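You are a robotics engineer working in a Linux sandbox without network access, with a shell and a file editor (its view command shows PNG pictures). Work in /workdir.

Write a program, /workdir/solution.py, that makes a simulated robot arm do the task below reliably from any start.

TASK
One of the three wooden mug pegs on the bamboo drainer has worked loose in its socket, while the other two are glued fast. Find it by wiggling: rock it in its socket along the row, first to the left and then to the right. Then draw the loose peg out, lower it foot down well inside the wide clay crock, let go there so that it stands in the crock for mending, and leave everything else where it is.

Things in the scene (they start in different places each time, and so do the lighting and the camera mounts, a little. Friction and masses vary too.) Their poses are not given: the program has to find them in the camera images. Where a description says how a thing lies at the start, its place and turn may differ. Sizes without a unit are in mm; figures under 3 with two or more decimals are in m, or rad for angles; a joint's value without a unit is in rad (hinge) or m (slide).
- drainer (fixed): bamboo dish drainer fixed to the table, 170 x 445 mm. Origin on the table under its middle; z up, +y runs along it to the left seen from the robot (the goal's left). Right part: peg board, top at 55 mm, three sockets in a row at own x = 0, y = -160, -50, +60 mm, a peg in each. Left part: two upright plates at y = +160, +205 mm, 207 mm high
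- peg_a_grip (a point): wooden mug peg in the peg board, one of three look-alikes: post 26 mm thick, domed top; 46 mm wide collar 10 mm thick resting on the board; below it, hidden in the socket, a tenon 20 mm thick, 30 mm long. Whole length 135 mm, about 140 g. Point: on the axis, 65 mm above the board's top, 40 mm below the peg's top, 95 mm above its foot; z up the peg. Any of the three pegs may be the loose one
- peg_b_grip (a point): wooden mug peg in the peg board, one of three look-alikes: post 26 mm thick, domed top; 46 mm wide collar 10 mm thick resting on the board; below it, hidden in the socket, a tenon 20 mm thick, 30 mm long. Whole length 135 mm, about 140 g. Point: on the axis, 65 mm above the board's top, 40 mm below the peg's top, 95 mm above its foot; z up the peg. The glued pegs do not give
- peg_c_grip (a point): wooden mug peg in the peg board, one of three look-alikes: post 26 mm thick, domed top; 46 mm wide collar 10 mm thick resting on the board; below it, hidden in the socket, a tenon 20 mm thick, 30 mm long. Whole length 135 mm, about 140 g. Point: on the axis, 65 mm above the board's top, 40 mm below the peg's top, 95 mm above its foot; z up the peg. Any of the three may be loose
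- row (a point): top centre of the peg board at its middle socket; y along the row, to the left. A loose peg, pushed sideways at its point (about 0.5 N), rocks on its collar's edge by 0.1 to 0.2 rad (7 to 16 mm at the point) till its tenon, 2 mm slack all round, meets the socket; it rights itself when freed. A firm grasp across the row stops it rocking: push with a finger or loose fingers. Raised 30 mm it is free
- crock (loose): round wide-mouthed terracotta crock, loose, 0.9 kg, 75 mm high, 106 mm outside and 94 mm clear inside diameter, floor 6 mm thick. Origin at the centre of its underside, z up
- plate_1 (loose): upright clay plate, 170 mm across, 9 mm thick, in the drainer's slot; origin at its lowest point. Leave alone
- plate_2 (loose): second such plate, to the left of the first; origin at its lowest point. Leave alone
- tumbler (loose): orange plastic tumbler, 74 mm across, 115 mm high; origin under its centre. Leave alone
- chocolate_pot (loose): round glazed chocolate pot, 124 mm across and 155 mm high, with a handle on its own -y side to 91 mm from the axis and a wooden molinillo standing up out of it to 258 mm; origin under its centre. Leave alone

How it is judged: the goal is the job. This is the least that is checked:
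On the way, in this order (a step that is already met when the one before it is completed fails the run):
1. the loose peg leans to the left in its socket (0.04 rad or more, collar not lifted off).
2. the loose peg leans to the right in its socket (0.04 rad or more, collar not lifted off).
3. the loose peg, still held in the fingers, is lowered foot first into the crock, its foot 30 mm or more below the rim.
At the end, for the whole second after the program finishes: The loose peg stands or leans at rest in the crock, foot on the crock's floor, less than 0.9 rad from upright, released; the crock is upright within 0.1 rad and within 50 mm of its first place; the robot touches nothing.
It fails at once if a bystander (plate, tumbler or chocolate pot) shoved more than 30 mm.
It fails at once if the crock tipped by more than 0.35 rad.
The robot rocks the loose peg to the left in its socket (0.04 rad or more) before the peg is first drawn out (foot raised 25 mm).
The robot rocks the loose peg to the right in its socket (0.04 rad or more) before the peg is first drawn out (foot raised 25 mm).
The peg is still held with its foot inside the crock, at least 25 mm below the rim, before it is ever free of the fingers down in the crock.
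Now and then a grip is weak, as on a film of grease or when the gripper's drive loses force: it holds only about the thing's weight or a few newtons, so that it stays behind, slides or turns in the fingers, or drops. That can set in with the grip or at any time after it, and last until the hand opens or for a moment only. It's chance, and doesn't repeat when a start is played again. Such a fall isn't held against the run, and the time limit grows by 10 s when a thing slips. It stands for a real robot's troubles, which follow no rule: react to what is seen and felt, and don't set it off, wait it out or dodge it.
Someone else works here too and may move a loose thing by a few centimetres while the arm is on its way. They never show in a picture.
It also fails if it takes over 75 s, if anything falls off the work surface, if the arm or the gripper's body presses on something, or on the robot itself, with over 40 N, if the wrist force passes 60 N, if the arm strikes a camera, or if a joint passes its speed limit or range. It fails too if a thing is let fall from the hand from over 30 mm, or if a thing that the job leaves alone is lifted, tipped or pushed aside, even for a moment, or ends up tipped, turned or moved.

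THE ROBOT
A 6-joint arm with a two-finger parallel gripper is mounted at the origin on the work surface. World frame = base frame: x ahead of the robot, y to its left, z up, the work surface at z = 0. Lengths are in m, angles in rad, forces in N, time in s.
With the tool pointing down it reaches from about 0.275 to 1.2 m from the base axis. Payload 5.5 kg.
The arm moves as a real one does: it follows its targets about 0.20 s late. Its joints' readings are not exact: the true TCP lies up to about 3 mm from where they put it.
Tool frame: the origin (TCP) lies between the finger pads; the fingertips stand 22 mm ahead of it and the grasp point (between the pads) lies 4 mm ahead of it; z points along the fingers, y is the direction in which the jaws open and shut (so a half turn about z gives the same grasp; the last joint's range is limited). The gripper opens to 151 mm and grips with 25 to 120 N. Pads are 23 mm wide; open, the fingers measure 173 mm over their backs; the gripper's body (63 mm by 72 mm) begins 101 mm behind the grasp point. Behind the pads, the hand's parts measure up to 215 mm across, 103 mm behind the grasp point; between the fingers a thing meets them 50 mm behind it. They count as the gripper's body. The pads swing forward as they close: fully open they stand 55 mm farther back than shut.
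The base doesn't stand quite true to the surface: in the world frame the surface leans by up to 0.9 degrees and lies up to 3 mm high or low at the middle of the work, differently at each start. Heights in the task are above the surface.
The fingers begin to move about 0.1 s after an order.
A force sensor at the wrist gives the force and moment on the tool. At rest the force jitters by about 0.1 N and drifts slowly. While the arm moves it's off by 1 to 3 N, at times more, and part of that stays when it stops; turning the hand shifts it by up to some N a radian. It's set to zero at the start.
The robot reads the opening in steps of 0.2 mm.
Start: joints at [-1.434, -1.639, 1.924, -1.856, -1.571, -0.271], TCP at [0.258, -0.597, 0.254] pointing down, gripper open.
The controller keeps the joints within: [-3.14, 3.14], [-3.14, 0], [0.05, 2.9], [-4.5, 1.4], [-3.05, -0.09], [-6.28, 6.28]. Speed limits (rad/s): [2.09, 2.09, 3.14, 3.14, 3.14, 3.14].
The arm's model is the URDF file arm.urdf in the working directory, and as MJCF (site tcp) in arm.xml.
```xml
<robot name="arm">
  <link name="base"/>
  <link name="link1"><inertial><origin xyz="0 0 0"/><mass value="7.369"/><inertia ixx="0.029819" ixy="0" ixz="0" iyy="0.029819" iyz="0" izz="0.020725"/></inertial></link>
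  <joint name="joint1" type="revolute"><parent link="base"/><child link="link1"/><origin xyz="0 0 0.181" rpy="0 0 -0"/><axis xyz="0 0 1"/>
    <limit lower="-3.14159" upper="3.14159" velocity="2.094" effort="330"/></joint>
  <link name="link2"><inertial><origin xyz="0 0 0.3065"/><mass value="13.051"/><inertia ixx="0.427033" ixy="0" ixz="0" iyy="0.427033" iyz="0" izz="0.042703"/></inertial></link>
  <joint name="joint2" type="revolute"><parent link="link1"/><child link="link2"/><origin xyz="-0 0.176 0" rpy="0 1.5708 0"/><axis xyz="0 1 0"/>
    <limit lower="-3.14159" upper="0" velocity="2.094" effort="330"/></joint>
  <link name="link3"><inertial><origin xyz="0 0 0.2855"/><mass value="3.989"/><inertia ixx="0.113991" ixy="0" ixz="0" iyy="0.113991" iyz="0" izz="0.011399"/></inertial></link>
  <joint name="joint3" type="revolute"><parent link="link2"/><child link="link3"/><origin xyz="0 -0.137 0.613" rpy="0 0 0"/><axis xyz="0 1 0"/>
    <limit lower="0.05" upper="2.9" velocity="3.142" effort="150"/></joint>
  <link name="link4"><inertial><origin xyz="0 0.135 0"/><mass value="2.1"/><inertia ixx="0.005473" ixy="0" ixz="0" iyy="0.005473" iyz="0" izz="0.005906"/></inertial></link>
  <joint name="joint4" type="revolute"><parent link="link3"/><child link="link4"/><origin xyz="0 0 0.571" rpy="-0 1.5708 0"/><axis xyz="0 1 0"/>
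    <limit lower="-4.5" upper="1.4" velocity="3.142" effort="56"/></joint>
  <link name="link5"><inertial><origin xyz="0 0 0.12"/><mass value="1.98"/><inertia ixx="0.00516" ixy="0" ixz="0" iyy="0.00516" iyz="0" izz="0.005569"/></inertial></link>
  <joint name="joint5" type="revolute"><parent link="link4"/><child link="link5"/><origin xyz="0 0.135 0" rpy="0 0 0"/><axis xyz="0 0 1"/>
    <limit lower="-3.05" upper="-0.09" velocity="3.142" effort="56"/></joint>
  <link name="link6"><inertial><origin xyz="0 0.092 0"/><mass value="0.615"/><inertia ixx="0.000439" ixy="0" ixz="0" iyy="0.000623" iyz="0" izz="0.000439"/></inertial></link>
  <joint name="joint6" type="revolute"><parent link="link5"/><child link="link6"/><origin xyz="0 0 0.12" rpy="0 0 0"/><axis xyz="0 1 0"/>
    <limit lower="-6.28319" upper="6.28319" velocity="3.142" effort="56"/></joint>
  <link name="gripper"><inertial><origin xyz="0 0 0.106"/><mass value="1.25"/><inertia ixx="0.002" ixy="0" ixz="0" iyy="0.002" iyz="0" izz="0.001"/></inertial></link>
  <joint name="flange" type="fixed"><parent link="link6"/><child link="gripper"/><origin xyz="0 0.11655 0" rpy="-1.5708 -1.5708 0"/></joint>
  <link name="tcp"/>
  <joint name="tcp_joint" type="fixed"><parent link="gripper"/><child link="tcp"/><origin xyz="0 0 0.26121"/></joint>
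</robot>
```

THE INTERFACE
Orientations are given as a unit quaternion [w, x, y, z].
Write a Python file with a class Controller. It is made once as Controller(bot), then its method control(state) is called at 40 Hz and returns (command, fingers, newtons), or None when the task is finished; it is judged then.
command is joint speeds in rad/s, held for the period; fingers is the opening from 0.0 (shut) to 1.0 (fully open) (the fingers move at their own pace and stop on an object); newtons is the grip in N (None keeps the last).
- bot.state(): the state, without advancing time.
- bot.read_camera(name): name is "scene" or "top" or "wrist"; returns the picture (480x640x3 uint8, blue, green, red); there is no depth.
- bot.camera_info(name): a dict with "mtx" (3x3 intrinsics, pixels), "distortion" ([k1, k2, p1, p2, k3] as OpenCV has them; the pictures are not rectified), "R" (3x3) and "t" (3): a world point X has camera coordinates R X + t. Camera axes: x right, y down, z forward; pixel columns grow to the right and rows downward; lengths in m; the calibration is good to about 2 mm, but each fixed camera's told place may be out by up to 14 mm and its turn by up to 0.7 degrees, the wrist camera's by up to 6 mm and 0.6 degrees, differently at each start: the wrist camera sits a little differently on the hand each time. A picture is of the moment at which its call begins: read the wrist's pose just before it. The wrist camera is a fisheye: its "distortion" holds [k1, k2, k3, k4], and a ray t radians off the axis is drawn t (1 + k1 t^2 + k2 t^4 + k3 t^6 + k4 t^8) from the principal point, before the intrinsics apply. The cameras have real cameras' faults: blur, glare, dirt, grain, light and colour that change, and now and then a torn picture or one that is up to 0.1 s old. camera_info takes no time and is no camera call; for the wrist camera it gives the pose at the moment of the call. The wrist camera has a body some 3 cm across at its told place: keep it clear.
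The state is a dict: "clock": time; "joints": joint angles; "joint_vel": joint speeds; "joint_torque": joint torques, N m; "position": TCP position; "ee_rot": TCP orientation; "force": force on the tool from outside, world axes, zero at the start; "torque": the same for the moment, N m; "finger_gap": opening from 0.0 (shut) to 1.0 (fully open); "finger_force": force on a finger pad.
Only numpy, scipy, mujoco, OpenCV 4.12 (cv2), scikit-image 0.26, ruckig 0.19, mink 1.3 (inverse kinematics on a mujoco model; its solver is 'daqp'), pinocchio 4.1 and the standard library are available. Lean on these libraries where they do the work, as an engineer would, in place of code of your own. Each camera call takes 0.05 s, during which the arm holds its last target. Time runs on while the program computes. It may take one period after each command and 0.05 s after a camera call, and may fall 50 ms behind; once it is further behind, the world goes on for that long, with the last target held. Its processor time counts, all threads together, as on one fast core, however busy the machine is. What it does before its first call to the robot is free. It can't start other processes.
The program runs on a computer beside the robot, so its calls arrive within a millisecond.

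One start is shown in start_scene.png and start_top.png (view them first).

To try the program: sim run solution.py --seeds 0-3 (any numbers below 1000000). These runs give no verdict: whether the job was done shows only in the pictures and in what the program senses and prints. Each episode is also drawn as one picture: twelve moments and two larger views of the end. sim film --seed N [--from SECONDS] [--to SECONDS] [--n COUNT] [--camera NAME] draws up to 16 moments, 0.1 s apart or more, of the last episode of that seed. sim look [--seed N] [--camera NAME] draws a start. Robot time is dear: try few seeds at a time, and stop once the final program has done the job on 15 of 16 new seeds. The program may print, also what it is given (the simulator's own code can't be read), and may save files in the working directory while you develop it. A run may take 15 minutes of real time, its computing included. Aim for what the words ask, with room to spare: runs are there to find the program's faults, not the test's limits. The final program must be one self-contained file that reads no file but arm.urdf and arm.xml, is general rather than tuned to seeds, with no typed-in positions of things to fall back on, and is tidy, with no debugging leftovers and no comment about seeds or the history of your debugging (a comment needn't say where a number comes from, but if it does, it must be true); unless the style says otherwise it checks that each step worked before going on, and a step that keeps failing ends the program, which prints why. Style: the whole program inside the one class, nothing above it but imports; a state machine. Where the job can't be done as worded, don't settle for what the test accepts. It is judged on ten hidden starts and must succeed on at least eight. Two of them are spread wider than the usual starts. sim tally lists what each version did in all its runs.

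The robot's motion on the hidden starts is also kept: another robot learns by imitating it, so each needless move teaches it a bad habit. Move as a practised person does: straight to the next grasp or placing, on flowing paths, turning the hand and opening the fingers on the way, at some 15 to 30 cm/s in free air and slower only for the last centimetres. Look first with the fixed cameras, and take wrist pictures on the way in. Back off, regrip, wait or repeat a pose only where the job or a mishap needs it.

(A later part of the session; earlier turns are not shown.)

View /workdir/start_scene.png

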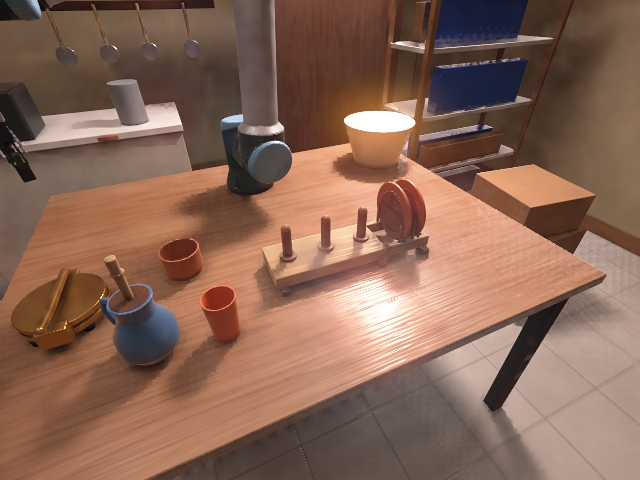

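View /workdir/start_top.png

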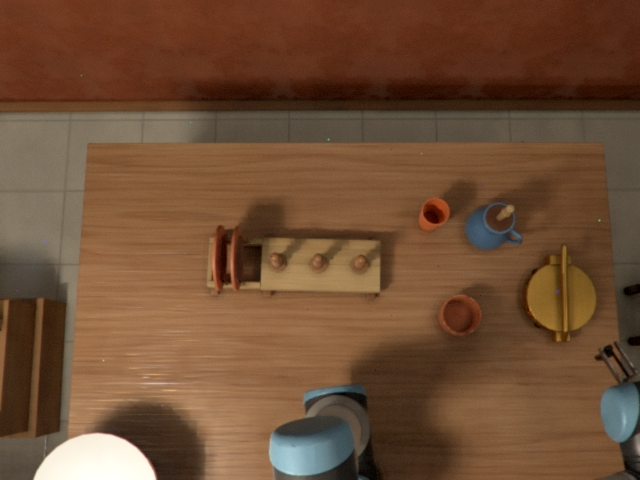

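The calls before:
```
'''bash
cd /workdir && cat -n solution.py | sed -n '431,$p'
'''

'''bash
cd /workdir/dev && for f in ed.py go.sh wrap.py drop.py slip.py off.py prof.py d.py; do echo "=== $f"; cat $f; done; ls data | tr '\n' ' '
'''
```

```text
   431	        for _ in range(7):
   432	            match, pose = self.locate_peg(self.snap("wrist"))
   433	            if match < self.PEG_MATCH:
   434	                misses += 1
   435	                if misses == 2:
   436	                    break
   437	            elif last is not None and self.span(pose[0], last[0]) < 0.005 and pose[1] @ last[1] > np.cos(0.1):
   438	                return pose
   439	            else:
   440	                last = pose
   441	            yield from self.pause(0.3)
   442	        return None
   443	
   444	    # ------------------------------------------------------------------ places
   445	
   446	    @property
   447	    def table(self):
   448	        return self.row[2] - self.BOARD_TOP
   449	
   450	    @staticmethod
   451	    def span(a, b):
   452	        return np.hypot(a[0] - b[0], a[1] - b[1])
   453	
   454	    def socket(self, k):
   455	        return self.row[:3] + k * self.PITCH * self.spin(self.row[3])[:, 1]
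   456	
   457	    def seated(self, k):
   458	        return self.socket(k) - self.TENON * self.UP, self.UP
   459	
   460	    def over_peg(self, height, aside=0.0):
   461	        return np.array([*self.socket(self.peg + aside / self.PITCH)[:2], self.table + height, self.row[3], 0.0])
   462	
   463	    def held_pose(self, tcp, rot, held):
   464	        length, offset, angle = held
   465	        axis, across = np.array([np.sin(angle), 0, -np.cos(angle)]), np.array([np.cos(angle), 0, np.sin(angle)])
   466	        return tcp + rot @ (self.GRASP_POINT + offset * across - length * axis), rot @ axis
   467	
   468	    def foot_height(self):
   469	        return self.held_pose(self.tcp, self.rot, self.held)[0][2] - self.table
   470	
   471	    def over_crock(self, height):
   472	        """The hand pose that holds the peg over the crock's centre with its foot at a height."""
   473	        tilt = self.lean - self.held[2] if abs(self.held[2]) > 0.08 else 0.0
   474	        foot, axis = self.held_pose(np.zeros(3), self.hand_rotation(self.yaw, tilt), self.held)
   475	        return np.array([*(self.crock - (foot + self.TENON * axis)[:2]), self.table + height - foot[2], self.yaw, tilt])
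   476	
   477	    def skirt(self, posts, goal):
   478	        """Waypoints that keep the way to the goal clear of upright things, given as (place, room), by choice on the robot's side."""
   479	        here, route = self.setpoint[:2], []
   480	        for post, room in posts:
   481	            way = (goal[:2] - here) / (self.span(goal, here) + 1e-9)
   482	            side = np.array([-way[1], way[0]]) * np.copysign(1, -way[1])
   483	            ahead, aside = (post[:2] - here) @ way, (post[:2] - here) @ side
   484	            if 0 < ahead < self.span(goal, here) and abs(aside) < 0.85 * room:
   485	                here = post[:2] - np.copysign(room, aside + 0.035) * side
   486	                route.append(here)
   487	        return route
   488	
   489	    def clearance(self, points, bystanders=True, hollow=True):
   490	        """Each point's distance from the things on the table, negative inside one."""
   491	        x, y, _ = ((points - self.row[:3]) @ self.spin(self.row[3])).T
   492	        z = points[:, 2] - self.table
   493	
   494	        def block(xs, ys, top):
   495	            return np.max([xs[0] - x, x - xs[1], ys[0] - y, y - ys[1], z - top], axis=0)
   496	
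   497	        def post(centre, radius, top):
   498	            return np.maximum(self.span(points.T, centre) - radius, z - top)
   499	
   500	        crock = post(self.crock, self.CROCK_RADIUS, self.CROCK_RIM)
   501	        if hollow:
   502	            crock = np.maximum(crock, self.CROCK_INSIDE - self.span(points.T, self.crock))
   503	        things = [crock, block(self.BOARD[0], (self.BOARD[1][0], self.PLATES[1][1]), self.BOARD_TOP),
   504	                  *[post(self.socket(k), self.POST / 2, 0.160) for k in (-1, 0, 1) if k != self.peg]]
   505	        if bystanders:
   506	            things += [block(*self.PLATES[:2], 0.207), post(self.tumbler, 0.045, 0.115), post(self.pot, 0.095, 0.260)]
   507	        return np.min(things, axis=0)
   508	
   509	    def room(self, pose, gap):
   510	        """The least distance from the hand at a pose to anything, less a margin for the parts behind the fingers."""
   511	        rot = self.hand_rotation(*pose[3:])
   512	        if np.linalg.norm((pose[:3] - self.WRIST_BACK * rot[:, 2])[:2]) < 0.30:
   513	            return -1.0
   514	        fingers, links = self.hand_parts(gap)
   515	        shut = np.vstack(self.hand_parts(self.POST)[0]) @ rot.T + pose[:3]
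   516	        tcp = self.advanced(pose, self.reach(self.POST) - self.reach(gap))[:3]
   517	        fingers = np.vstack([shut, np.vstack(fingers) @ rot.T + tcp])
   518	        body = np.vstack([*links, self.hand_body]) @ rot.T + tcp
   519	        unsurveyed = np.maximum(body[:, 1] - min(self.crock[1], pose[1]) + 0.12, body[:, 2] - self.table - 0.12)
   520	        return min(self.clearance(fingers).min(), fingers[:, 2].min() - self.table, unsurveyed.min(),
   521	                   self.clearance(body, hollow=False).min() - 0.008, body[:, 2].min() - self.table - 0.008)
   522	
   523	    def plan_grasp(self, foot, axis):
   524	        """The hand pose and opening that take a peg with room to spare and most nearly along its axis."""
   525	        lean, heading = np.arccos(axis[2]), np.arctan2(axis[1], axis[0])
   526	        ways = [(heading, 1), (heading + np.pi, -1)] if lean > 0.16 else [(self.row[3] + a, 0) for a in (0, -0.8, 0.8, 1.6)]
   527	        post = foot + np.arange(0.045, 0.123, 0.002)[:, None] * axis
   528	        best = (-np.inf, None)
   529	        for (yaw, side), slant, length, rise, gap in itertools.product(
   530	                ways, np.arange(0, min(lean + 0.01, 0.91), 0.15), (0.080, 0.095, 0.108, 0.120),
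   531	                (0.002, 0.007, 0.012, 0.018), (0.056, 0.038)):
   532	            turn = (yaw - self.row[3] + np.pi) % (2 * np.pi) - np.pi
   533	            pose = np.array([*(foot + length * axis + rise * self.UP), self.row[3] + turn, side * slant])
   534	            local = (post - pose[:3]) @ self.hand_rotation(*pose[3:])
   535	            gripped = 0.002 * np.sum((np.abs(local[:, 0]) < 0.010) & (np.abs(local[:, 2] - 0.004) < 0.015))
   536	            room = self.room(pose, gap) if gripped > 0.015 and local[-1, 2] > -0.030 else -1.0
   537	            merit = (150 * min(room, 0.006) + 15 * gripped + 15 * gap - 3 * max(0.6, lean - slant) - 0.5 * slant
   538	                     - 0.6 * side - 15 * abs(length - 0.1) - 0.2 * np.abs(pose - self.setpoint)[3:].sum())
   539	            if room > 0.001 and merit > best[0]:
   540	                best = (merit, (pose, gap))
   541	        return best[1]
   542	
   543	    def plan_placing(self):
   544	        """The hand's yaw and the peg's lean for putting a peg that is held aslant into the crock."""
   545	        start, tried = self.setpoint, []
   546	        options = itertools.product(np.arange(-3.0, 3.1, 0.25), (0.0, 0.15, 0.3, 0.45))
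   547	        for turn, lean in sorted(options, key=lambda o: 0.4 * abs(o[0]) + 3 * o[1] + 10 * max(0, abs(self.held[2]) - o[1] - 1.05)):
   548	            self.yaw, self.lean = start[3] + turn, np.copysign(lean, self.held[2])
   549	            room = self.room(self.over_crock(self.CROCK_FLOOR), 0.046)
   550	            if room > 0:
   551	                room = min(room, *[self.room(pose, 0.046) for pose in np.linspace(start, self.over_crock(self.height), 5)[1:]])
   552	            if room > 0.003:
   553	                return self.yaw, self.lean
   554	            tried.append((room, self.yaw, self.lean))
   555	        return max(tried)[1:]
   556	
   557	    # ------------------------------------------------------------------ motion
   558	
   559	    def sense(self, state):
   560	        self.clock = state["clock"]
   561	        self.tcp = np.array(state["position"])
   562	        self.rot = Rotation.from_quat(state["ee_rot"], scalar_first=True).as_matrix()
   563	        self.force = np.array(state["force"])
   564	        self.opening = state["finger_gap"] * self.STROKE
   565	        self.pad_force = state["finger_force"]
   566	
   567	    @staticmethod
   568	    def spin(yaw):
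   569	        c, s = np.cos(yaw), np.sin(yaw)
   570	        return np.array([[c, -s, 0], [s, c, 0], [0, 0, 1]])
   571	
   572	    def hand_rotation(self, yaw, tilt):
   573	        c, s = np.cos(tilt), np.sin(tilt)
   574	        return self.spin(yaw) @ [[c, 0, -s], [0, -1, 0], [-s, 0, -c]]
   575	
   576	    def advanced(self, pose, distance):
   577	        return np.array([*(pose[:3] + distance * self.hand_rotation(*pose[3:])[:, 2]), *pose[3:]])
   578	
   579	    @property
   580	    def setpoint(self):
   581	        return np.array(self.plan.current_position)
   582	
   583	    def turn_left(self):
   584	        return np.abs(self.setpoint - self.plan.target_position)[3:].max()
   585	
   586	    def aim(self, pose, speed):
   587	        way = np.abs(np.asarray(pose)[:3] - self.setpoint[:3]) + 1e-9
   588	        share = np.maximum(way / np.linalg.norm(way), 0.4)
   589	        self.plan.target_position = list(pose)
   590	        self.plan.max_velocity = [*(speed * share), 1.2, 0.8]
   591	
   592	    def servo(self):
   593	        """Advance the setpoint one period and return the joint speeds that follow it."""
   594	        extra = min(self.owed, 1)
   595	        self.owed -= extra
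   596	        for _ in range(1 + extra):
   597	            self.otg.update(self.plan, self.step)
   598	            self.step.pass_to_input(self.plan)
   599	        pose = self.setpoint
   600	        turn = mink.SO3.from_matrix(self.hand_rotation(*pose[3:]))
   601	        self.task.set_target(mink.SE3.from_rotation_and_translation(turn, pose[:3]))
   602	        speeds = mink.solve_ik(self.arm, [self.task], self.DT, "daqp", damping=1e-6)
   603	        speeds /= max(1.0, np.abs(speeds).max() / 1.7)
   604	        self.arm.integrate_inplace(speeds, self.DT)
   605	        return speeds
   606	
   607	    def move(self, pose, speed, within=0.001):
   608	        """Head for a pose; a wide `within` hands over early, so that the next move rounds the corner."""
   609	        self.aim(pose, speed)
   610	        while np.linalg.norm(self.setpoint[:3] - pose[:3]) > within or self.turn_left() > 10 * within:
   611	            yield
   612	
   613	    def settle(self, within):
   614	        end = self.clock + 1.0
   615	        while np.linalg.norm(self.tcp - self.plan.target_position[:3]) > within and self.clock < end:
   616	            yield
   617	
   618	    def halt(self):
   619	        """Take the setpoint back to where the lagging hand is."""
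   620	        self.plan.current_position = self.plan.target_position = [*self.tcp, *self.setpoint[3:]]
   621	        self.plan.current_velocity = self.plan.current_acceleration = [0.0] * 5
   622	
   623	    def pause(self, seconds):
   624	        end = self.clock + seconds
   625	        while self.clock < end:
   626	            yield
   627	
   628	    # ------------------------------------------------------------------ shapes, as point sets of convex parts
   629	
   630	    @staticmethod
   631	    def ring(radius, z=0.0, count=20):
   632	        angle = np.arange(count) * 2 * np.pi / count
   633	        return np.c_[radius * np.cos(angle), radius * np.sin(angle), np.full(count, z)]
   634	
   635	    @staticmethod
   636	    def grid(*ranges):
   637	        return np.stack(np.meshgrid(*ranges, indexing="ij"), axis=-1).reshape(-1, len(ranges))
   638	
   639	    def make_shapes(self):
   640	        ring, grid, steps = self.ring, self.grid, np.linspace
   641	        dome = [ring(0.013 * np.cos(a), self.DOME + 0.013 * np.sin(a)) for a in steps(0, 1.4, 5)]
   642	        self.peg_parts = [np.vstack([ring(0.013, 0.040), *dome]), np.vstack([ring(0.023, 0.030), ring(0.023, 0.040)]),
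   643	                          np.vstack([ring(0.010, 0.0), ring(0.010, 0.030)])]
   644	        self.crock_parts = [np.vstack([ring(self.CROCK_RADIUS, self.CROCK_RIM, 36), ring(self.CROCK_RADIUS, 0.018, 36),
   645	                                       ring(0.044, 0.0, 36)]), ring(self.CROCK_INSIDE, self.CROCK_RIM, 36)]
   646	        self.hand_body = np.vstack([grid(steps(-0.036, 0.036, 3), steps(-0.036, 0.036, 3), steps(-0.15, -0.097, 3)),
   647	                                    grid(steps(-0.05, 0.05, 4), steps(-0.06, 0.06, 4), steps(-0.30, -0.17, 5)),
   648	                                    grid(steps(-0.07, 0.07, 4), steps(-0.07, 0.07, 4), steps(-0.45, -0.33, 4)),
   649	                                    grid(steps(0.07, 0.12, 3), steps(-0.04, 0.005, 3), steps(-0.225, -0.175, 3))])
   650	
   651	        def circle(radius, count, y=0.0):
   652	            return np.c_[ring(radius, 0, count)[:, :2] + (0, y), ring(1, 0, count)[:, :2]]
   653	
   654	        (x0, x1), (y0, y1) = self.BOARD
   655	        board = np.vstack([grid([x0], steps(y0, y1, 40), [1], [0]), grid([x1], steps(y0, y1, 40), [-1], [0]),
   656	                           grid(steps(x0, x1, 20), [y0], [0], [1]), grid(steps(x0, x1, 20), [y1], [0], [-1]),
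   657	                           *[circle(0.022, 24, k * self.PITCH) for k in (-1, 0, 1)]])
   658	        self.board_templates = self.templates(board, self.TABLE_PLAN, np.arange(-0.8, 0.81, 0.04))
   659	        self.crock_templates = self.templates(circle(self.CROCK_RADIUS, 64), self.TABLE_PLAN)
   660	        self.pot_templates = self.templates(circle(0.062, 64), self.TABLE_PLAN)
   661	        self.tumbler_templates = self.templates(circle(0.037, 64), self.TABLE_PLAN)
   662	
   663	        # The peg from above at several leans, each with the length from its foot to its dome's centre as seen on the plan
   664	        above = {"R": np.diag([1, -1, -1]), "t": np.array([-0.04, 0, 0.49]), "distortion": np.zeros(5),
   665	                 "mtx": np.diag([490 - 1000 * self.PEG_PLANE] * 2 + [1])}
   666	        self.peg_templates = []
   667	        for lean, count in ((self.LYING, 72), (0.85, 60), (0.62, 48), (0.40, 32), (0.20, 16), (0.0, 1)):
   668	            foot, axis = self.resting(np.zeros(3), 0.0, lean)
   669	            parts = self.peg_model(foot, axis)
   670	            trace, normals, _ = self.outline(above, parts, [1] * 3, 4.0)
   671	            start, end = self.project(above, np.array([foot, foot + self.DOME * axis]))[:, 0]
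   672	            edges = np.c_[(trace(parts) - start) / 1000, normals].conj().astype(complex).view(float)
   673	            yaws = steps(-np.pi, np.pi, count, endpoint=False)
   674	            self.peg_templates.append(((end - start) / 1000, self.templates(edges, self.HAND_PLAN, yaws, power=2)))
   675	
   676	    def templates(self, edges, shape, yaws=(0.0,), power=1):
   677	        """Spectra of a plan outline (x, y, normal) at each yaw. Power 2 ignores which side of an edge is darker."""
< truncated lines 248-315 >
...w[3]])
   746	        return match > 0.18
   747	
   748	    def see_crock(self, view=None):
   749	        view = view or self.snap("wrist")
   750	        hidden = []
   751	        if self.held is not None:
   752	            self.see_held(view)
   753	            hidden = self.peg_model(*self.held_pose(view["tcp"], view["rot"], self.held))
   754	
   755	        def model(centre):
   756	            return [part + [*centre, self.table] for part in self.crock_parts]
   757	
   758	        field = self.fields(self.edges(self.shade(view, self.CLAY)), view, hidden)
   759	        centre, match = self.fit(view, field, lambda centre: model(centre)[:1], self.crock, (0.068, 0.068), (0.004, 0.004))
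   760	        if match > 0.25:
   761	            self.crock, _ = self.fit(view, self.contours(view), model, centre, (0.006, 0.006), (0.002, 0.002), (-1, -1), power=2)
   762	        return match > 0.25
   763	
   764	    def see_held(self, view, free=(0, 2), least=0.3):
   765	        """Follow the peg as it slides or turns in the fingers."""
   766	        free = list(free)
   767	
   768	        def with_free(values):
   769	            held = self.held.copy()
   770	            held[free] = values
   771	            return held
   772	
   773	        def model(values):
   774	            return self.peg_model(*self.held_pose(view["tcp"], view["rot"], with_free(values)))
   775	
   776	        spans, steps = np.array([0.030, 0.004, 0.16]), np.array([0.003, 0.001, 0.04])
   777	        values, match = self.fit(view, self.contours(view), model, self.held[free], spans[free], steps[free], power=2)
   778	        if match > least and self.pad_force > 0.05:
   779	            self.held = with_free(values)
   780	
   781	    def fit_peg(self, view, pose, span=0.006):
   782	        """Refine a peg's pose: its place on its support and its heading, and its lean unless it lies flat."""
   783	        foot, axis = pose
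   784	        flat = axis[2] < 0.1
   785	        across = np.cross(axis, self.UP if flat else [1.0, 0, 0])
   786	        turns = np.array([across] if flat else [across, np.cross(axis, across)]) / np.linalg.norm(across)
   787	
   788	        def moved(values):
   789	            turned = axis + values[2:] @ turns
   790	            return foot + [*values[:2], 0] - 0.065 * (turned - axis) * (1, 1, 0), turned / np.linalg.norm(turned)
   791	
   792	        count = len(turns)
   793	        values, match = self.fit(view, self.contours(view), lambda values: self.peg_model(*moved(values)), np.zeros(2 + count),
   794	                                 [span] * 2 + [10 * span] * count, [0.003] * 2 + [0.06] * count, power=2)
   795	        foot, axis = moved(values)
   796	        ray = foot + 0.065 * axis + view["R"].T @ view["t"]
   797	        return match - self.END_ON * (1 - np.linalg.norm(np.cross(axis, ray)) / np.linalg.norm(ray)), (foot, axis)
   798	
   799	    def locate_peg(self, view):
   800	        """The best match, with its pose, among the ways a peg can be at rest in a wrist picture."""
   801	        self.see_crock(view)
   802	        eye = -view["R"].T @ view["t"]
   803	        found = [self.fit_peg(view, self.seated(self.peg))]
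   804	        for level in (self.table, self.row[2]):
   805	            cells, pixels = self.plan_pixels(view, self.HAND_PLAN, view["tcp"][:2] + (0.04, 0), level + self.PEG_PLANE)
   806	            x_way = np.gradient(pixels.view(np.complex64)[..., 0], axis=0)
   807	            field = cv2.remap(self.contours(view)[0], pixels, None, cv2.INTER_LINEAR).view(np.complex64)[..., 0]
   808	            field = field.conj() * (x_way / np.abs(x_way)) ** 2
   809	            for length, templates in self.peg_templates:
   810	                for _, place, yaw in self.best_matches(field, cells, templates, 5):
   811	                    ends = np.array([*place, level + self.PEG_PLANE]) + np.outer((0, length), self.spin(yaw)[:, 0])
   812	                    for guess in self.lift_peg(eye, ends, level):
   813	                        if self.could_rest(*guess, slack=0.025):
   814	                            match, pose = self.fit_peg(view, guess, 0.009)
   815	                            if self.could_rest(*pose, slack=0.010) and not self.is_clay(view, *pose):
   816	                                found.append((match, pose))
   817	        return max(found, key=lambda fit: fit[0])
   818	
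   819	    def is_clay(self, view, foot, axis):
   820	        """Whether what looks like a peg in the crock has the crock's own colour, and so is only a shadow."""
   821	        if self.span(foot, self.crock) > self.CROCK_RADIUS:
   822	            return False
   823	        hue = self.shade(view, self.CLAY)
   824	        post, clay = (np.median(cv2.remap(hue, self.project(view, points)[None], None, cv2.INTER_LINEAR))
   825	                      for points in (foot + np.linspace(0.06, self.DOME, 12)[:, None] * axis,
   826	                                     self.ring(0.035, self.table + 0.04) + [*self.crock, 0]))
   827	        return post - clay < 0.25 * (np.median(hue[:240:8, ::8]) - clay)
   828	
   829	    def lift_peg(self, eye, ends, level):
   830	        """The poses, lying or with the foot on a level, of a peg whose foot and dome are seen in line with two points."""
   831	        rays = (ends - eye) / np.linalg.norm(ends - eye, axis=1, keepdims=True)
   832	        floor = self.CROCK_FLOOR * (self.span(ends[0], self.crock) < self.CROCK_INSIDE)
   833	        foot = eye + rays[0] * (level + floor + 0.005 - eye[2]) / rays[0, 2]
   834	        nearest = eye + rays[1] * ((foot - eye) @ rays[1])
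   835	        dome = nearest - rays[1] * np.sqrt(max(self.DOME ** 2 - np.sum((nearest - foot) ** 2), 0.0))
   836	        axis = (dome - foot) / np.linalg.norm(dome - foot)
   837	        poses = [(foot, axis)] if axis[2] > 0.3 else []
   838	        if self.span(*ends) > 0.11:
   839	            heading = np.arctan2(*(ends[1] - ends[0])[1::-1])
   840	            poses.append(self.resting(np.array([*ends[0, :2], level]), heading, self.LYING))
   841	        return poses
   842	
   843	    def could_rest(self, foot, axis, slack):
   844	        """Whether a peg could stay at a pose: on the right level, through nothing, and propped if it leans."""
   845	        flat = axis[2] < 0.1
   846	        bearing = foot + 0.065 * axis if flat else foot
   847	        over_board = self.clearance(np.array([[*bearing[:2], self.table + 0.03]]), bystanders=False)[0] < -0.004
   848	        if over_board != (foot[2] > self.row[2] - 0.005) or bearing[1] < self.crock[1] - 0.15:
   849	            return False
   850	        free = self.clearance(foot + np.linspace(0.04, self.DOME, 20)[:, None] * axis, bystanders=False).min() - 0.011
   851	        return free > -slack and (flat or axis[2] > np.cos(0.16) or free < slack)
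   852	
   853	    # ------------------------------------------------------------------ pictures and edges
   854	
   855	    def snap(self, name):
   856	        self.sense(self.bot.state())
   857	        view = dict(self.bot.camera_info(name), tcp=self.tcp, rot=self.rot, gap=self.opening)
   858	        view["log"] = cv2.LUT(self.bot.read_camera(name), self.log_table)
   859	        self.owed = 2
   860	        if name == "wrist":
   861	            view["t"] = view["t"] - view["R"] @ self.rot @ self.mount
   862	        return view
   863	
   864	    @staticmethod
   865	    def project(view, points):
   866	        local = points @ view["R"].T + view["t"]
   867	        k = view["distortion"]
   868	        if len(k) == 4:
   869	            off = np.linalg.norm(local[..., :2], axis=-1, keepdims=True) + 1e-9
   870	            angle = np.arctan2(off, local[..., 2:])
   871	            flat = local[..., :2] / off * angle * np.polyval([*k[::-1], 1], angle ** 2)
   872	        else:
   873	            flat = local[..., :2] / local[..., 2:]
   874	            flat = flat * np.polyval([k[4], k[1], k[0], 1], (flat ** 2).sum(-1, keepdims=True))
   875	        return (flat * np.diag(view["mtx"])[:2] + view["mtx"][:2, 2]).astype(np.float32)
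   876	
   877	    @staticmethod
   878	    def shade(view, colour):
   879	        return cv2.GaussianBlur(cv2.transform(view["log"], np.float32([colour])), (0, 0), 1.0)
   880	
   881	    @staticmethod
   882	    def edges(shade, floor=3.0):
   883	        """Gradients scaled so that any clear edge has a length near 1, whatever the light."""
   884	        gx, gy = cv2.Sobel(shade, -1, 1, 0), cv2.Sobel(shade, -1, 0, 1)
   885	        size = cv2.magnitude(gx, gy)
   886	        size += floor * np.median(size[::7, ::7]) + 0.02
   887	        return cv2.merge([gx / size, gy / size])
   888	
   889	    def fields(self, field, view=None, hidden=()):
   890	        """An edge field, blurred and sharp, blanked where the hand or hidden parts are seen."""
   891	        if view is not None:
   892	            hand = [part @ view["rot"].T + view["tcp"] for part in sum(self.hand_parts(view["gap"]), [])]
   893	            for part in [*hand, *hidden]:
   894	                hull = cv2.convexHull(self.project(view, part)).astype(np.int32)
   895	                cv2.fillConvexPoly(field, hull, (0, 0))
   896	                cv2.polylines(field, [hull], True, (0, 0), 5)
   897	        return cv2.GaussianBlur(field, (11, 11), 2.0), field
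   898	
   899	    def contours(self, view):
   900	        """Edge fields with doubled angles, for the peg, which may be lighter or darker than what is behind it."""
   901	        if "contours" not in view:
   902	            light, hue = (self.edges(self.shade(view, colour)).view(np.complex64) for colour in ((0.2, 0.5, 0.3), self.CLAY))
   903	            field = light ** 2 + hue ** 2
   904	            field /= np.maximum(np.sqrt(np.abs(field)), np.abs(field)) + 1e-3
   905	            hidden = self.drainer_parts() if self.held is None else []
   906	            view["contours"] = self.fields(field.view(np.float32), view, hidden)
   907	        return view["contours"]
   908	
   909	    def plan_pixels(self, view, shape, centre, height):
   910	        """The cells of a level plan and where each is in a picture."""
   911	        cells = (np.indices(shape).transpose(1, 2, 0) - np.array(shape) / 2) * self.CELL + centre
   912	        return cells, self.project(view, np.dstack([cells, np.full(shape, height)]))
   913	
   914	    def search_table(self, view, colour, height, templates, count=1):
   915	        cells, pixels = self.plan_pixels(view, self.TABLE_PLAN, self.TABLE_CENTRE, height)
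   916	        plan = cv2.remap(self.shade(view, colour), pixels, None, cv2.INTER_LINEAR, borderMode=cv2.BORDER_REPLICATE)
   917	        return self.best_matches(self.edges(plan, 2.0) @ np.complex64([1j, 1]), cells, templates, count)
   918	
   919	    @staticmethod
   920	    def best_matches(field, cells, templates, count):
   921	        """The best few (match, place, yaw) of templates on a plan's edge field."""
   922	        spectrum = fft.fft2(field)
   923	        scores = np.array([fft.ifft2(spectrum * template).real for template in templates.values()])
   924	        best, found = scores.max(axis=0), []
   925	        for _ in range(count):
   926	            i, j = np.unravel_index(best.argmax(), best.shape)
   927	            found.append((best[i, j], cells[i, j], list(templates)[scores[:, i, j].argmax()]))
   928	            cv2.circle(best, (int(j), int(i)), 5, -1.0, -1)
   929	        return found
   930	
   931	    def outline(self, view, parts, signs, spacing):
   932	        """Sample the joint silhouette of convex parts. Returns a tracer of the samples, their normals and signs."""
   933	        pixels = self.project(view, np.vstack(parts)).view(np.complex64).ravel()
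   934	        starts = np.cumsum([0] + [len(part) for part in parts])
   935	        loops, samples = [], []
   936	        for owner, (a, b) in enumerate(zip(starts, starts[1:])):
   937	            hull = a + cv2.convexHull(pixels[a:b, None].view(np.float32), returnPoints=False).ravel()
   938	            loop = np.append(hull, hull[0])
   939	            run = np.append(0, np.cumsum(np.abs(np.diff(pixels[loop]))))
   940	            at = np.interp(np.arange(0, run[-1] - 0.01, spacing), run, np.arange(len(loop)))
   941	            side = at.astype(int)
   942	            loops.append(pixels[loop])
   943	            samples.append((loop[side], loop[side + 1], at - side, np.full(len(at), owner)))
   944	        first, second, blend, owner = (np.concatenate(column) for column in zip(*samples))
   945	
   946	        def trace(parts, ahead=0.0):
   947	            vertices = np.vstack(parts)
   948	            points = vertices[first] + (vertices[second] - vertices[first]) * (blend[:, None] + ahead)
   949	            return self.project(view, points).view(np.complex64).ravel()
   950	
   951	        here, signs = trace(parts), np.array(signs)
   952	        along = trace(parts, 0.05) - here
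   953	        keep = signs[owner] != 0
   954	        for index in np.flatnonzero(signs >= 0):
   955	            loop = loops[index]
   956	            keep &= (owner == index) | (((here[:, None] - loop[:-1]) * np.diff(loop).conj()).imag < 0).any(axis=1)
   957	        return lambda parts: trace(parts)[keep], (-1j * along / (np.abs(along) + 1e-9))[keep], signs[owner][keep]
   958	
   959	    def fit(self, view, fields, model, guess, spans, steps, signs=None, spacing=4.0, power=1):
   960	        """Vary a model's parameters until its silhouette lies on the edges. Returns them and the match, up to 1.
   961	
   962	        A part's sign is positive if it is dark, negative if light, and 0 if it only hides others.
   963	        """
   964	        params, steps = np.array(guess, float), np.array(steps, float)
   965	        wide = self.grid(*[np.arange(-n, n + 1) for n in np.round(np.array(spans) / steps)])
   966	        near = self.grid(*[(0, -1, 1)] * len(params))
   967	        for field, grids in zip(fields, ([wide, near], [near, near / 2, near / 2, near / 4, near / 8])):
   968	            parts = model(params)
   969	            trace, normals, sign = self.outline(view, parts, signs or [1] * len(parts), spacing)
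   970	            pixels, weights = trace(parts), np.complex64(sign ** power * self.weigh(normals, power)).view(np.float32)
   971	            shifts = np.array([trace(model(params + step)) - pixels for step in np.diag(steps)]).view(np.float32)
   972	            moved = np.zeros(len(params))
   973	            for grid in grids:
   974	                tried = np.float32(moved + grid)
   975	                where = (pixels.view(np.float32) + tried @ shifts).reshape(len(tried), -1, 2)
   976	                scores = cv2.remap(field, where, None, cv2.INTER_LINEAR).reshape(len(tried), -1) @ weights
   977	                moved = tried[scores.argmax()]
   978	            params = params + moved * steps
   979	        return params, scores.max()
```

```text
=== ed.py
s=open('/workdir/solution.py').read()
def R(a,b):
    global s
    assert s.count(a)>=1,a
    s=s.replace(a,b)
def save(): open('/workdir/solution.py','w').write(s)
def between(a,b,new):
    global s
    i=s.index(a);j=s.index(b,i);s=s[:i]+new+s[j:]
=== go.sh
#!/bin/bash
cd /workdir; sim run ${3:-dev/wrap.py} --seeds $1 | tee dev/l.log; python dev/ren.py dev/l.log ${2:-r}
=== wrap.py
import sys
sys.path.insert(0,'/workdir')
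import numpy as np,pickle,os,time,traceback
import solution
np.set_printoptions(precision=4,suppress=True,linewidth=200)
class Rec:
    def __init__(s,b): s.b=b;s.pics=[];s.owner=None
    def state(s): s.st=s.b.state();return s.st
    def camera_info(s,n): s.c=s.b.camera_info(n);return s.c
    def read_camera(s,n):
        im=s.b.read_camera(n);s.pics.append((n,s.st,dict(s.c),im,s.owner.state));return im
class Controller(solution.Controller):
    def __init__(s,bot):
        super().__init__(Rec(bot));s.bot.owner=s;s.log=[];s.last=None
    def fit(s,*a,**k):
        r=super().fit(*a,**k);s.lastfit=r;return r
    def see_row(s,*a,**k):
        r=super().see_row(*a,**k);print('    %.2f row'%s.clock,s.lastfit[0],round(float(s.lastfit[1]),2));return r
    def see_crock(s,*a,**k):
        r=super().see_crock(*a,**k);print('    %.2f crock'%s.clock,r,s.crock,round(float(s.lastfit[1]),2));return r
    def see_held(s,*a,**k):
        r=super().see_held(*a,**k);print('    %.2f held'%s.clock,s.held,round(float(s.lastfit[1]),2),'pad %.1f'%s.pad_force);return r
    def push(s,side):
        r=yield from super().push(side);print('    push',s.peg,side,np.array(r,float)*1e3);return r
    def locate_peg(s,v):
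        s.quiet=True;r=super().locate_peg(v);s.quiet=False;print('    %.2f locate'%s.clock,r);return r
    quiet=False
    def fit_peg(s,*a,**k):
        r=super().fit_peg(*a,**k)
        if not s.quiet:print('    fit_peg',r)
        return r
    def plan_grasp(s,*a,**k):
        r=super().plan_grasp(*a,**k);print('    plan_grasp',r);return r
    def plan_placing(s):
        r=super().plan_placing();print('    plan_placing',r);return r
    def touch_down(s,pose,*a,**k):
        r=yield from super().touch_down(pose,*a,**k);print('    touch',r,'%.1f mm'%((s.tcp[2]-pose[2])*1e3));return r
    def hook(s,st,r): return r
    def control(s,st):
        try: r=s.hook(st,super().control(st))
        except Exception: traceback.print_exc(file=sys.stdout);r=None
        if s.state!=s.last: print('  >%.2f %s'%(st['clock'],s.state));s.last=s.state
        s.log.append((st,s.setpoint,s.state))
        if r is None:
            f='/workdir/data/g%d.pkl'%os.getpid()
            pickle.dump(dict(log=s.log,pics=s.bot.pics,**{k:getattr(s,k,None) for k in('row','crock','mount','peg')}),open(f,'wb'));print(f)
        return r
=== drop.py
import sys
sys.path.insert(0,'/workdir');sys.path.insert(0,'/workdir/dev')
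import numpy as np,os,wrap
class Controller(wrap.Controller):
    """Fault injection: the fingers part for a moment somewhere along the carry."""
    t0=None;t1=None;frac=None
    def hook(s,st,r):
        if r is None: return r
        if s.state in('carry','lower') and s.t1 is None:
            if s.frac is None: s.frac=np.random.default_rng().uniform(0,1.0);s.d0=s.span(s.tcp,s.crock)
            if s.span(s.tcp,s.crock)<s.frac*s.d0+.01: s.t1=st['clock'];print('INJECT at',s.tcp,s.frac)
        if s.t1 is not None and st['clock']-s.t1<.2: return r[0],.028/.151,r[2]
        return r
=== slip.py
import sys
sys.path.insert(0,'/workdir');sys.path.insert(0,'/workdir/dev')
import numpy as np,os,wrap
class Controller(wrap.Controller):
    """Fault injection: the first grip does not hold; in the second the peg is lost just out of the socket."""
    n=0;prev=None;t1=None
    def hook(s,st,r):
        if r is None: return r
        if s.state=='draw' and s.prev!='draw': s.n+=1
        s.prev=s.state
        if s.n==1 and s.state in('draw','put_back') and r[1]==0: return r[0],.0262/.151,r[2]
        if s.n==2 and s.t1 is None and s.tcp[2]>s.table+s.GRIP+.012: s.t1=st['clock'];print('INJECT')
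        if s.t1 is not None and st['clock']-s.t1<.15: return r[0],.028/.151,r[2]
        return r
=== off.py
import sys,time;sys.path.insert(0,'/workdir')
from u import *
import solution
class Bot:
    def state(s):return s.p[1]
    def camera_info(s,n):return s.p[2]
    def read_camera(s,n):return s.p[3]
bot=Bot();C=solution.Controller(bot)
def view(p):bot.p=p;return C.snap(p[0])
def draw(im,pts,col=(0,255,0)):
    im=im.copy()
    for u,v in pts.round().astype(int):
        if 0<=u<640 and 0<=v<480: im[v,u]=col
    return im
def mont(L,n,f='dev/m.png'):
    L=list(L)
    while len(L)%n:L.append(L[0]*0)
    cv2.imwrite(f,np.vstack([np.hstack(L[i:i+n]) for i in range(0,len(L),n)]))
def over(im,v,parts,col=(0,255,0),signs=None):
    tr,n,s=C.outline(v,parts,signs or [1]*len(parts),3.);p=tr(parts);return draw(im,np.c_[p.real,p.imag],col)
def load(f):
    d=pickle.load(open(f'data/{f}.pkl','rb'));C.mount=d['mount'].copy();C.row=d['row'].copy();C.peg=d['peg'];C.crock=d['crock'].copy();C.held=None;return d
=== prof.py
from off import *
L=[]
for f in sys.argv[1:]:
  d=load(f);log=d['log'];t=np.array([l[0]['clock'] for l in log]);P=np.array([l[0]['position'] for l in log])
  v=np.linalg.norm(np.diff(P,axis=0),axis=1)/np.diff(t);F=np.array([l[0]['force'] for l in log]);pad=np.array([l[0]['finger_force'] for l in log]);g=np.array([l[0]['finger_gap']*151 for l in log])
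  im=np.full((330,1800,3),255,np.uint8);sx=1800/max(20,t[-1])
  def pl(t,y,c):cv2.polylines(im,[np.c_[t*sx,300-y].astype(np.int32)],False,c,1,cv2.LINE_AA)
  pl(t[1:],v*900,(0,0,0));pl(t,P[:,2]*900,(200,0,0));pl(t,pad*5,(0,0,255));pl(t,F[:,2]*8+100,(0,160,0));pl(t,g*2,(200,0,200))
  last=None
  for tt,l in zip(t,log):
    if l[2]!=last:cv2.line(im,(int(tt*sx),0),(int(tt*sx),330),(200,200,200));cv2.putText(im,l[2],(int(tt*sx),320 if len(l[2])%2 else 12),0,.4,(0,0,0));last=l[2]
  L.append(im)
  best={}
  for st,p,name in log:
    if name in('approach','straddle','pass_on'):
      R,tcp=tool(st);g=st['finger_gap']*.151;tip=C.hand_parts(g)[0][0][:,2].max()+.001
      pts=C.grid(np.linspace(-.0115,.0115,5),[-g/2-.011,-g/2-.005,-g/2,g/2,g/2+.005,g/2+.011],[tip,tip-.01,tip-.02])@R.T+tcp
      dd=min((np.hypot(C.span(pts.T,C.socket(k)),np.maximum(pts[:,2]-C.row[2]-.092-.003,0))-.013).min() for k in(-1,0,1))
      if name!='pass_on' or tcp[2]>C.table+.15: best[name]=min(best.get(name,1),round(dd*1e3,1) if dd<1 else 1) if name in best else round(dd*1e3,1)
  print(f,best,d['mount'])
mont(L,1)
=== d.py
from off import *
L=[]
for f in 'f4 f6 f7 f8 f9 f10 f15 f16 f17 f18'.split():
  d=load(f);W=[];last=None
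  if int(f[1:])<11: W=[d['pics'][-3]]
  for p in d['pics']:
    if p[0]=='wrist' and p[4]=='search' and(last is None or np.linalg.norm(p[1]['position']-last)>.01): W.append(p);last=p[1]['position']
  for w in W[:5]:
    v=view(w);t=time.process_time()
    log=[];fp=C.fit_peg
    def rec(*a,**k): r=fp(*a,**k);log.append(r);return r
    C.fit_peg=rec;m,p=C.locate_peg(v);C.fit_peg=fp;n=len(log)
    log=[r for r in log if C.could_rest(*r[1],.01)]
    log.sort(key=lambda r:-r[0]);oth=([r for r in log if np.linalg.norm(r[1][0]+.07*r[1][1]-p[0]-.07*p[1])>.04]+[(0,p)])[0]
    print(f,round(m,2),p,'other',round(oth[0],2),n,round(time.process_time()-t,2))
    o=over(over(w[3],v,C.peg_model(*oth[1]),(0,0,255)),v,C.peg_model(*p))[:300,100:600].copy();cv2.putText(o,'%s %.2f'%(f,m),(5,290),0,.7,(255,255,255));L.append(o)
mont(L,4)
ls: cannot access 'data': No such file or directory
```

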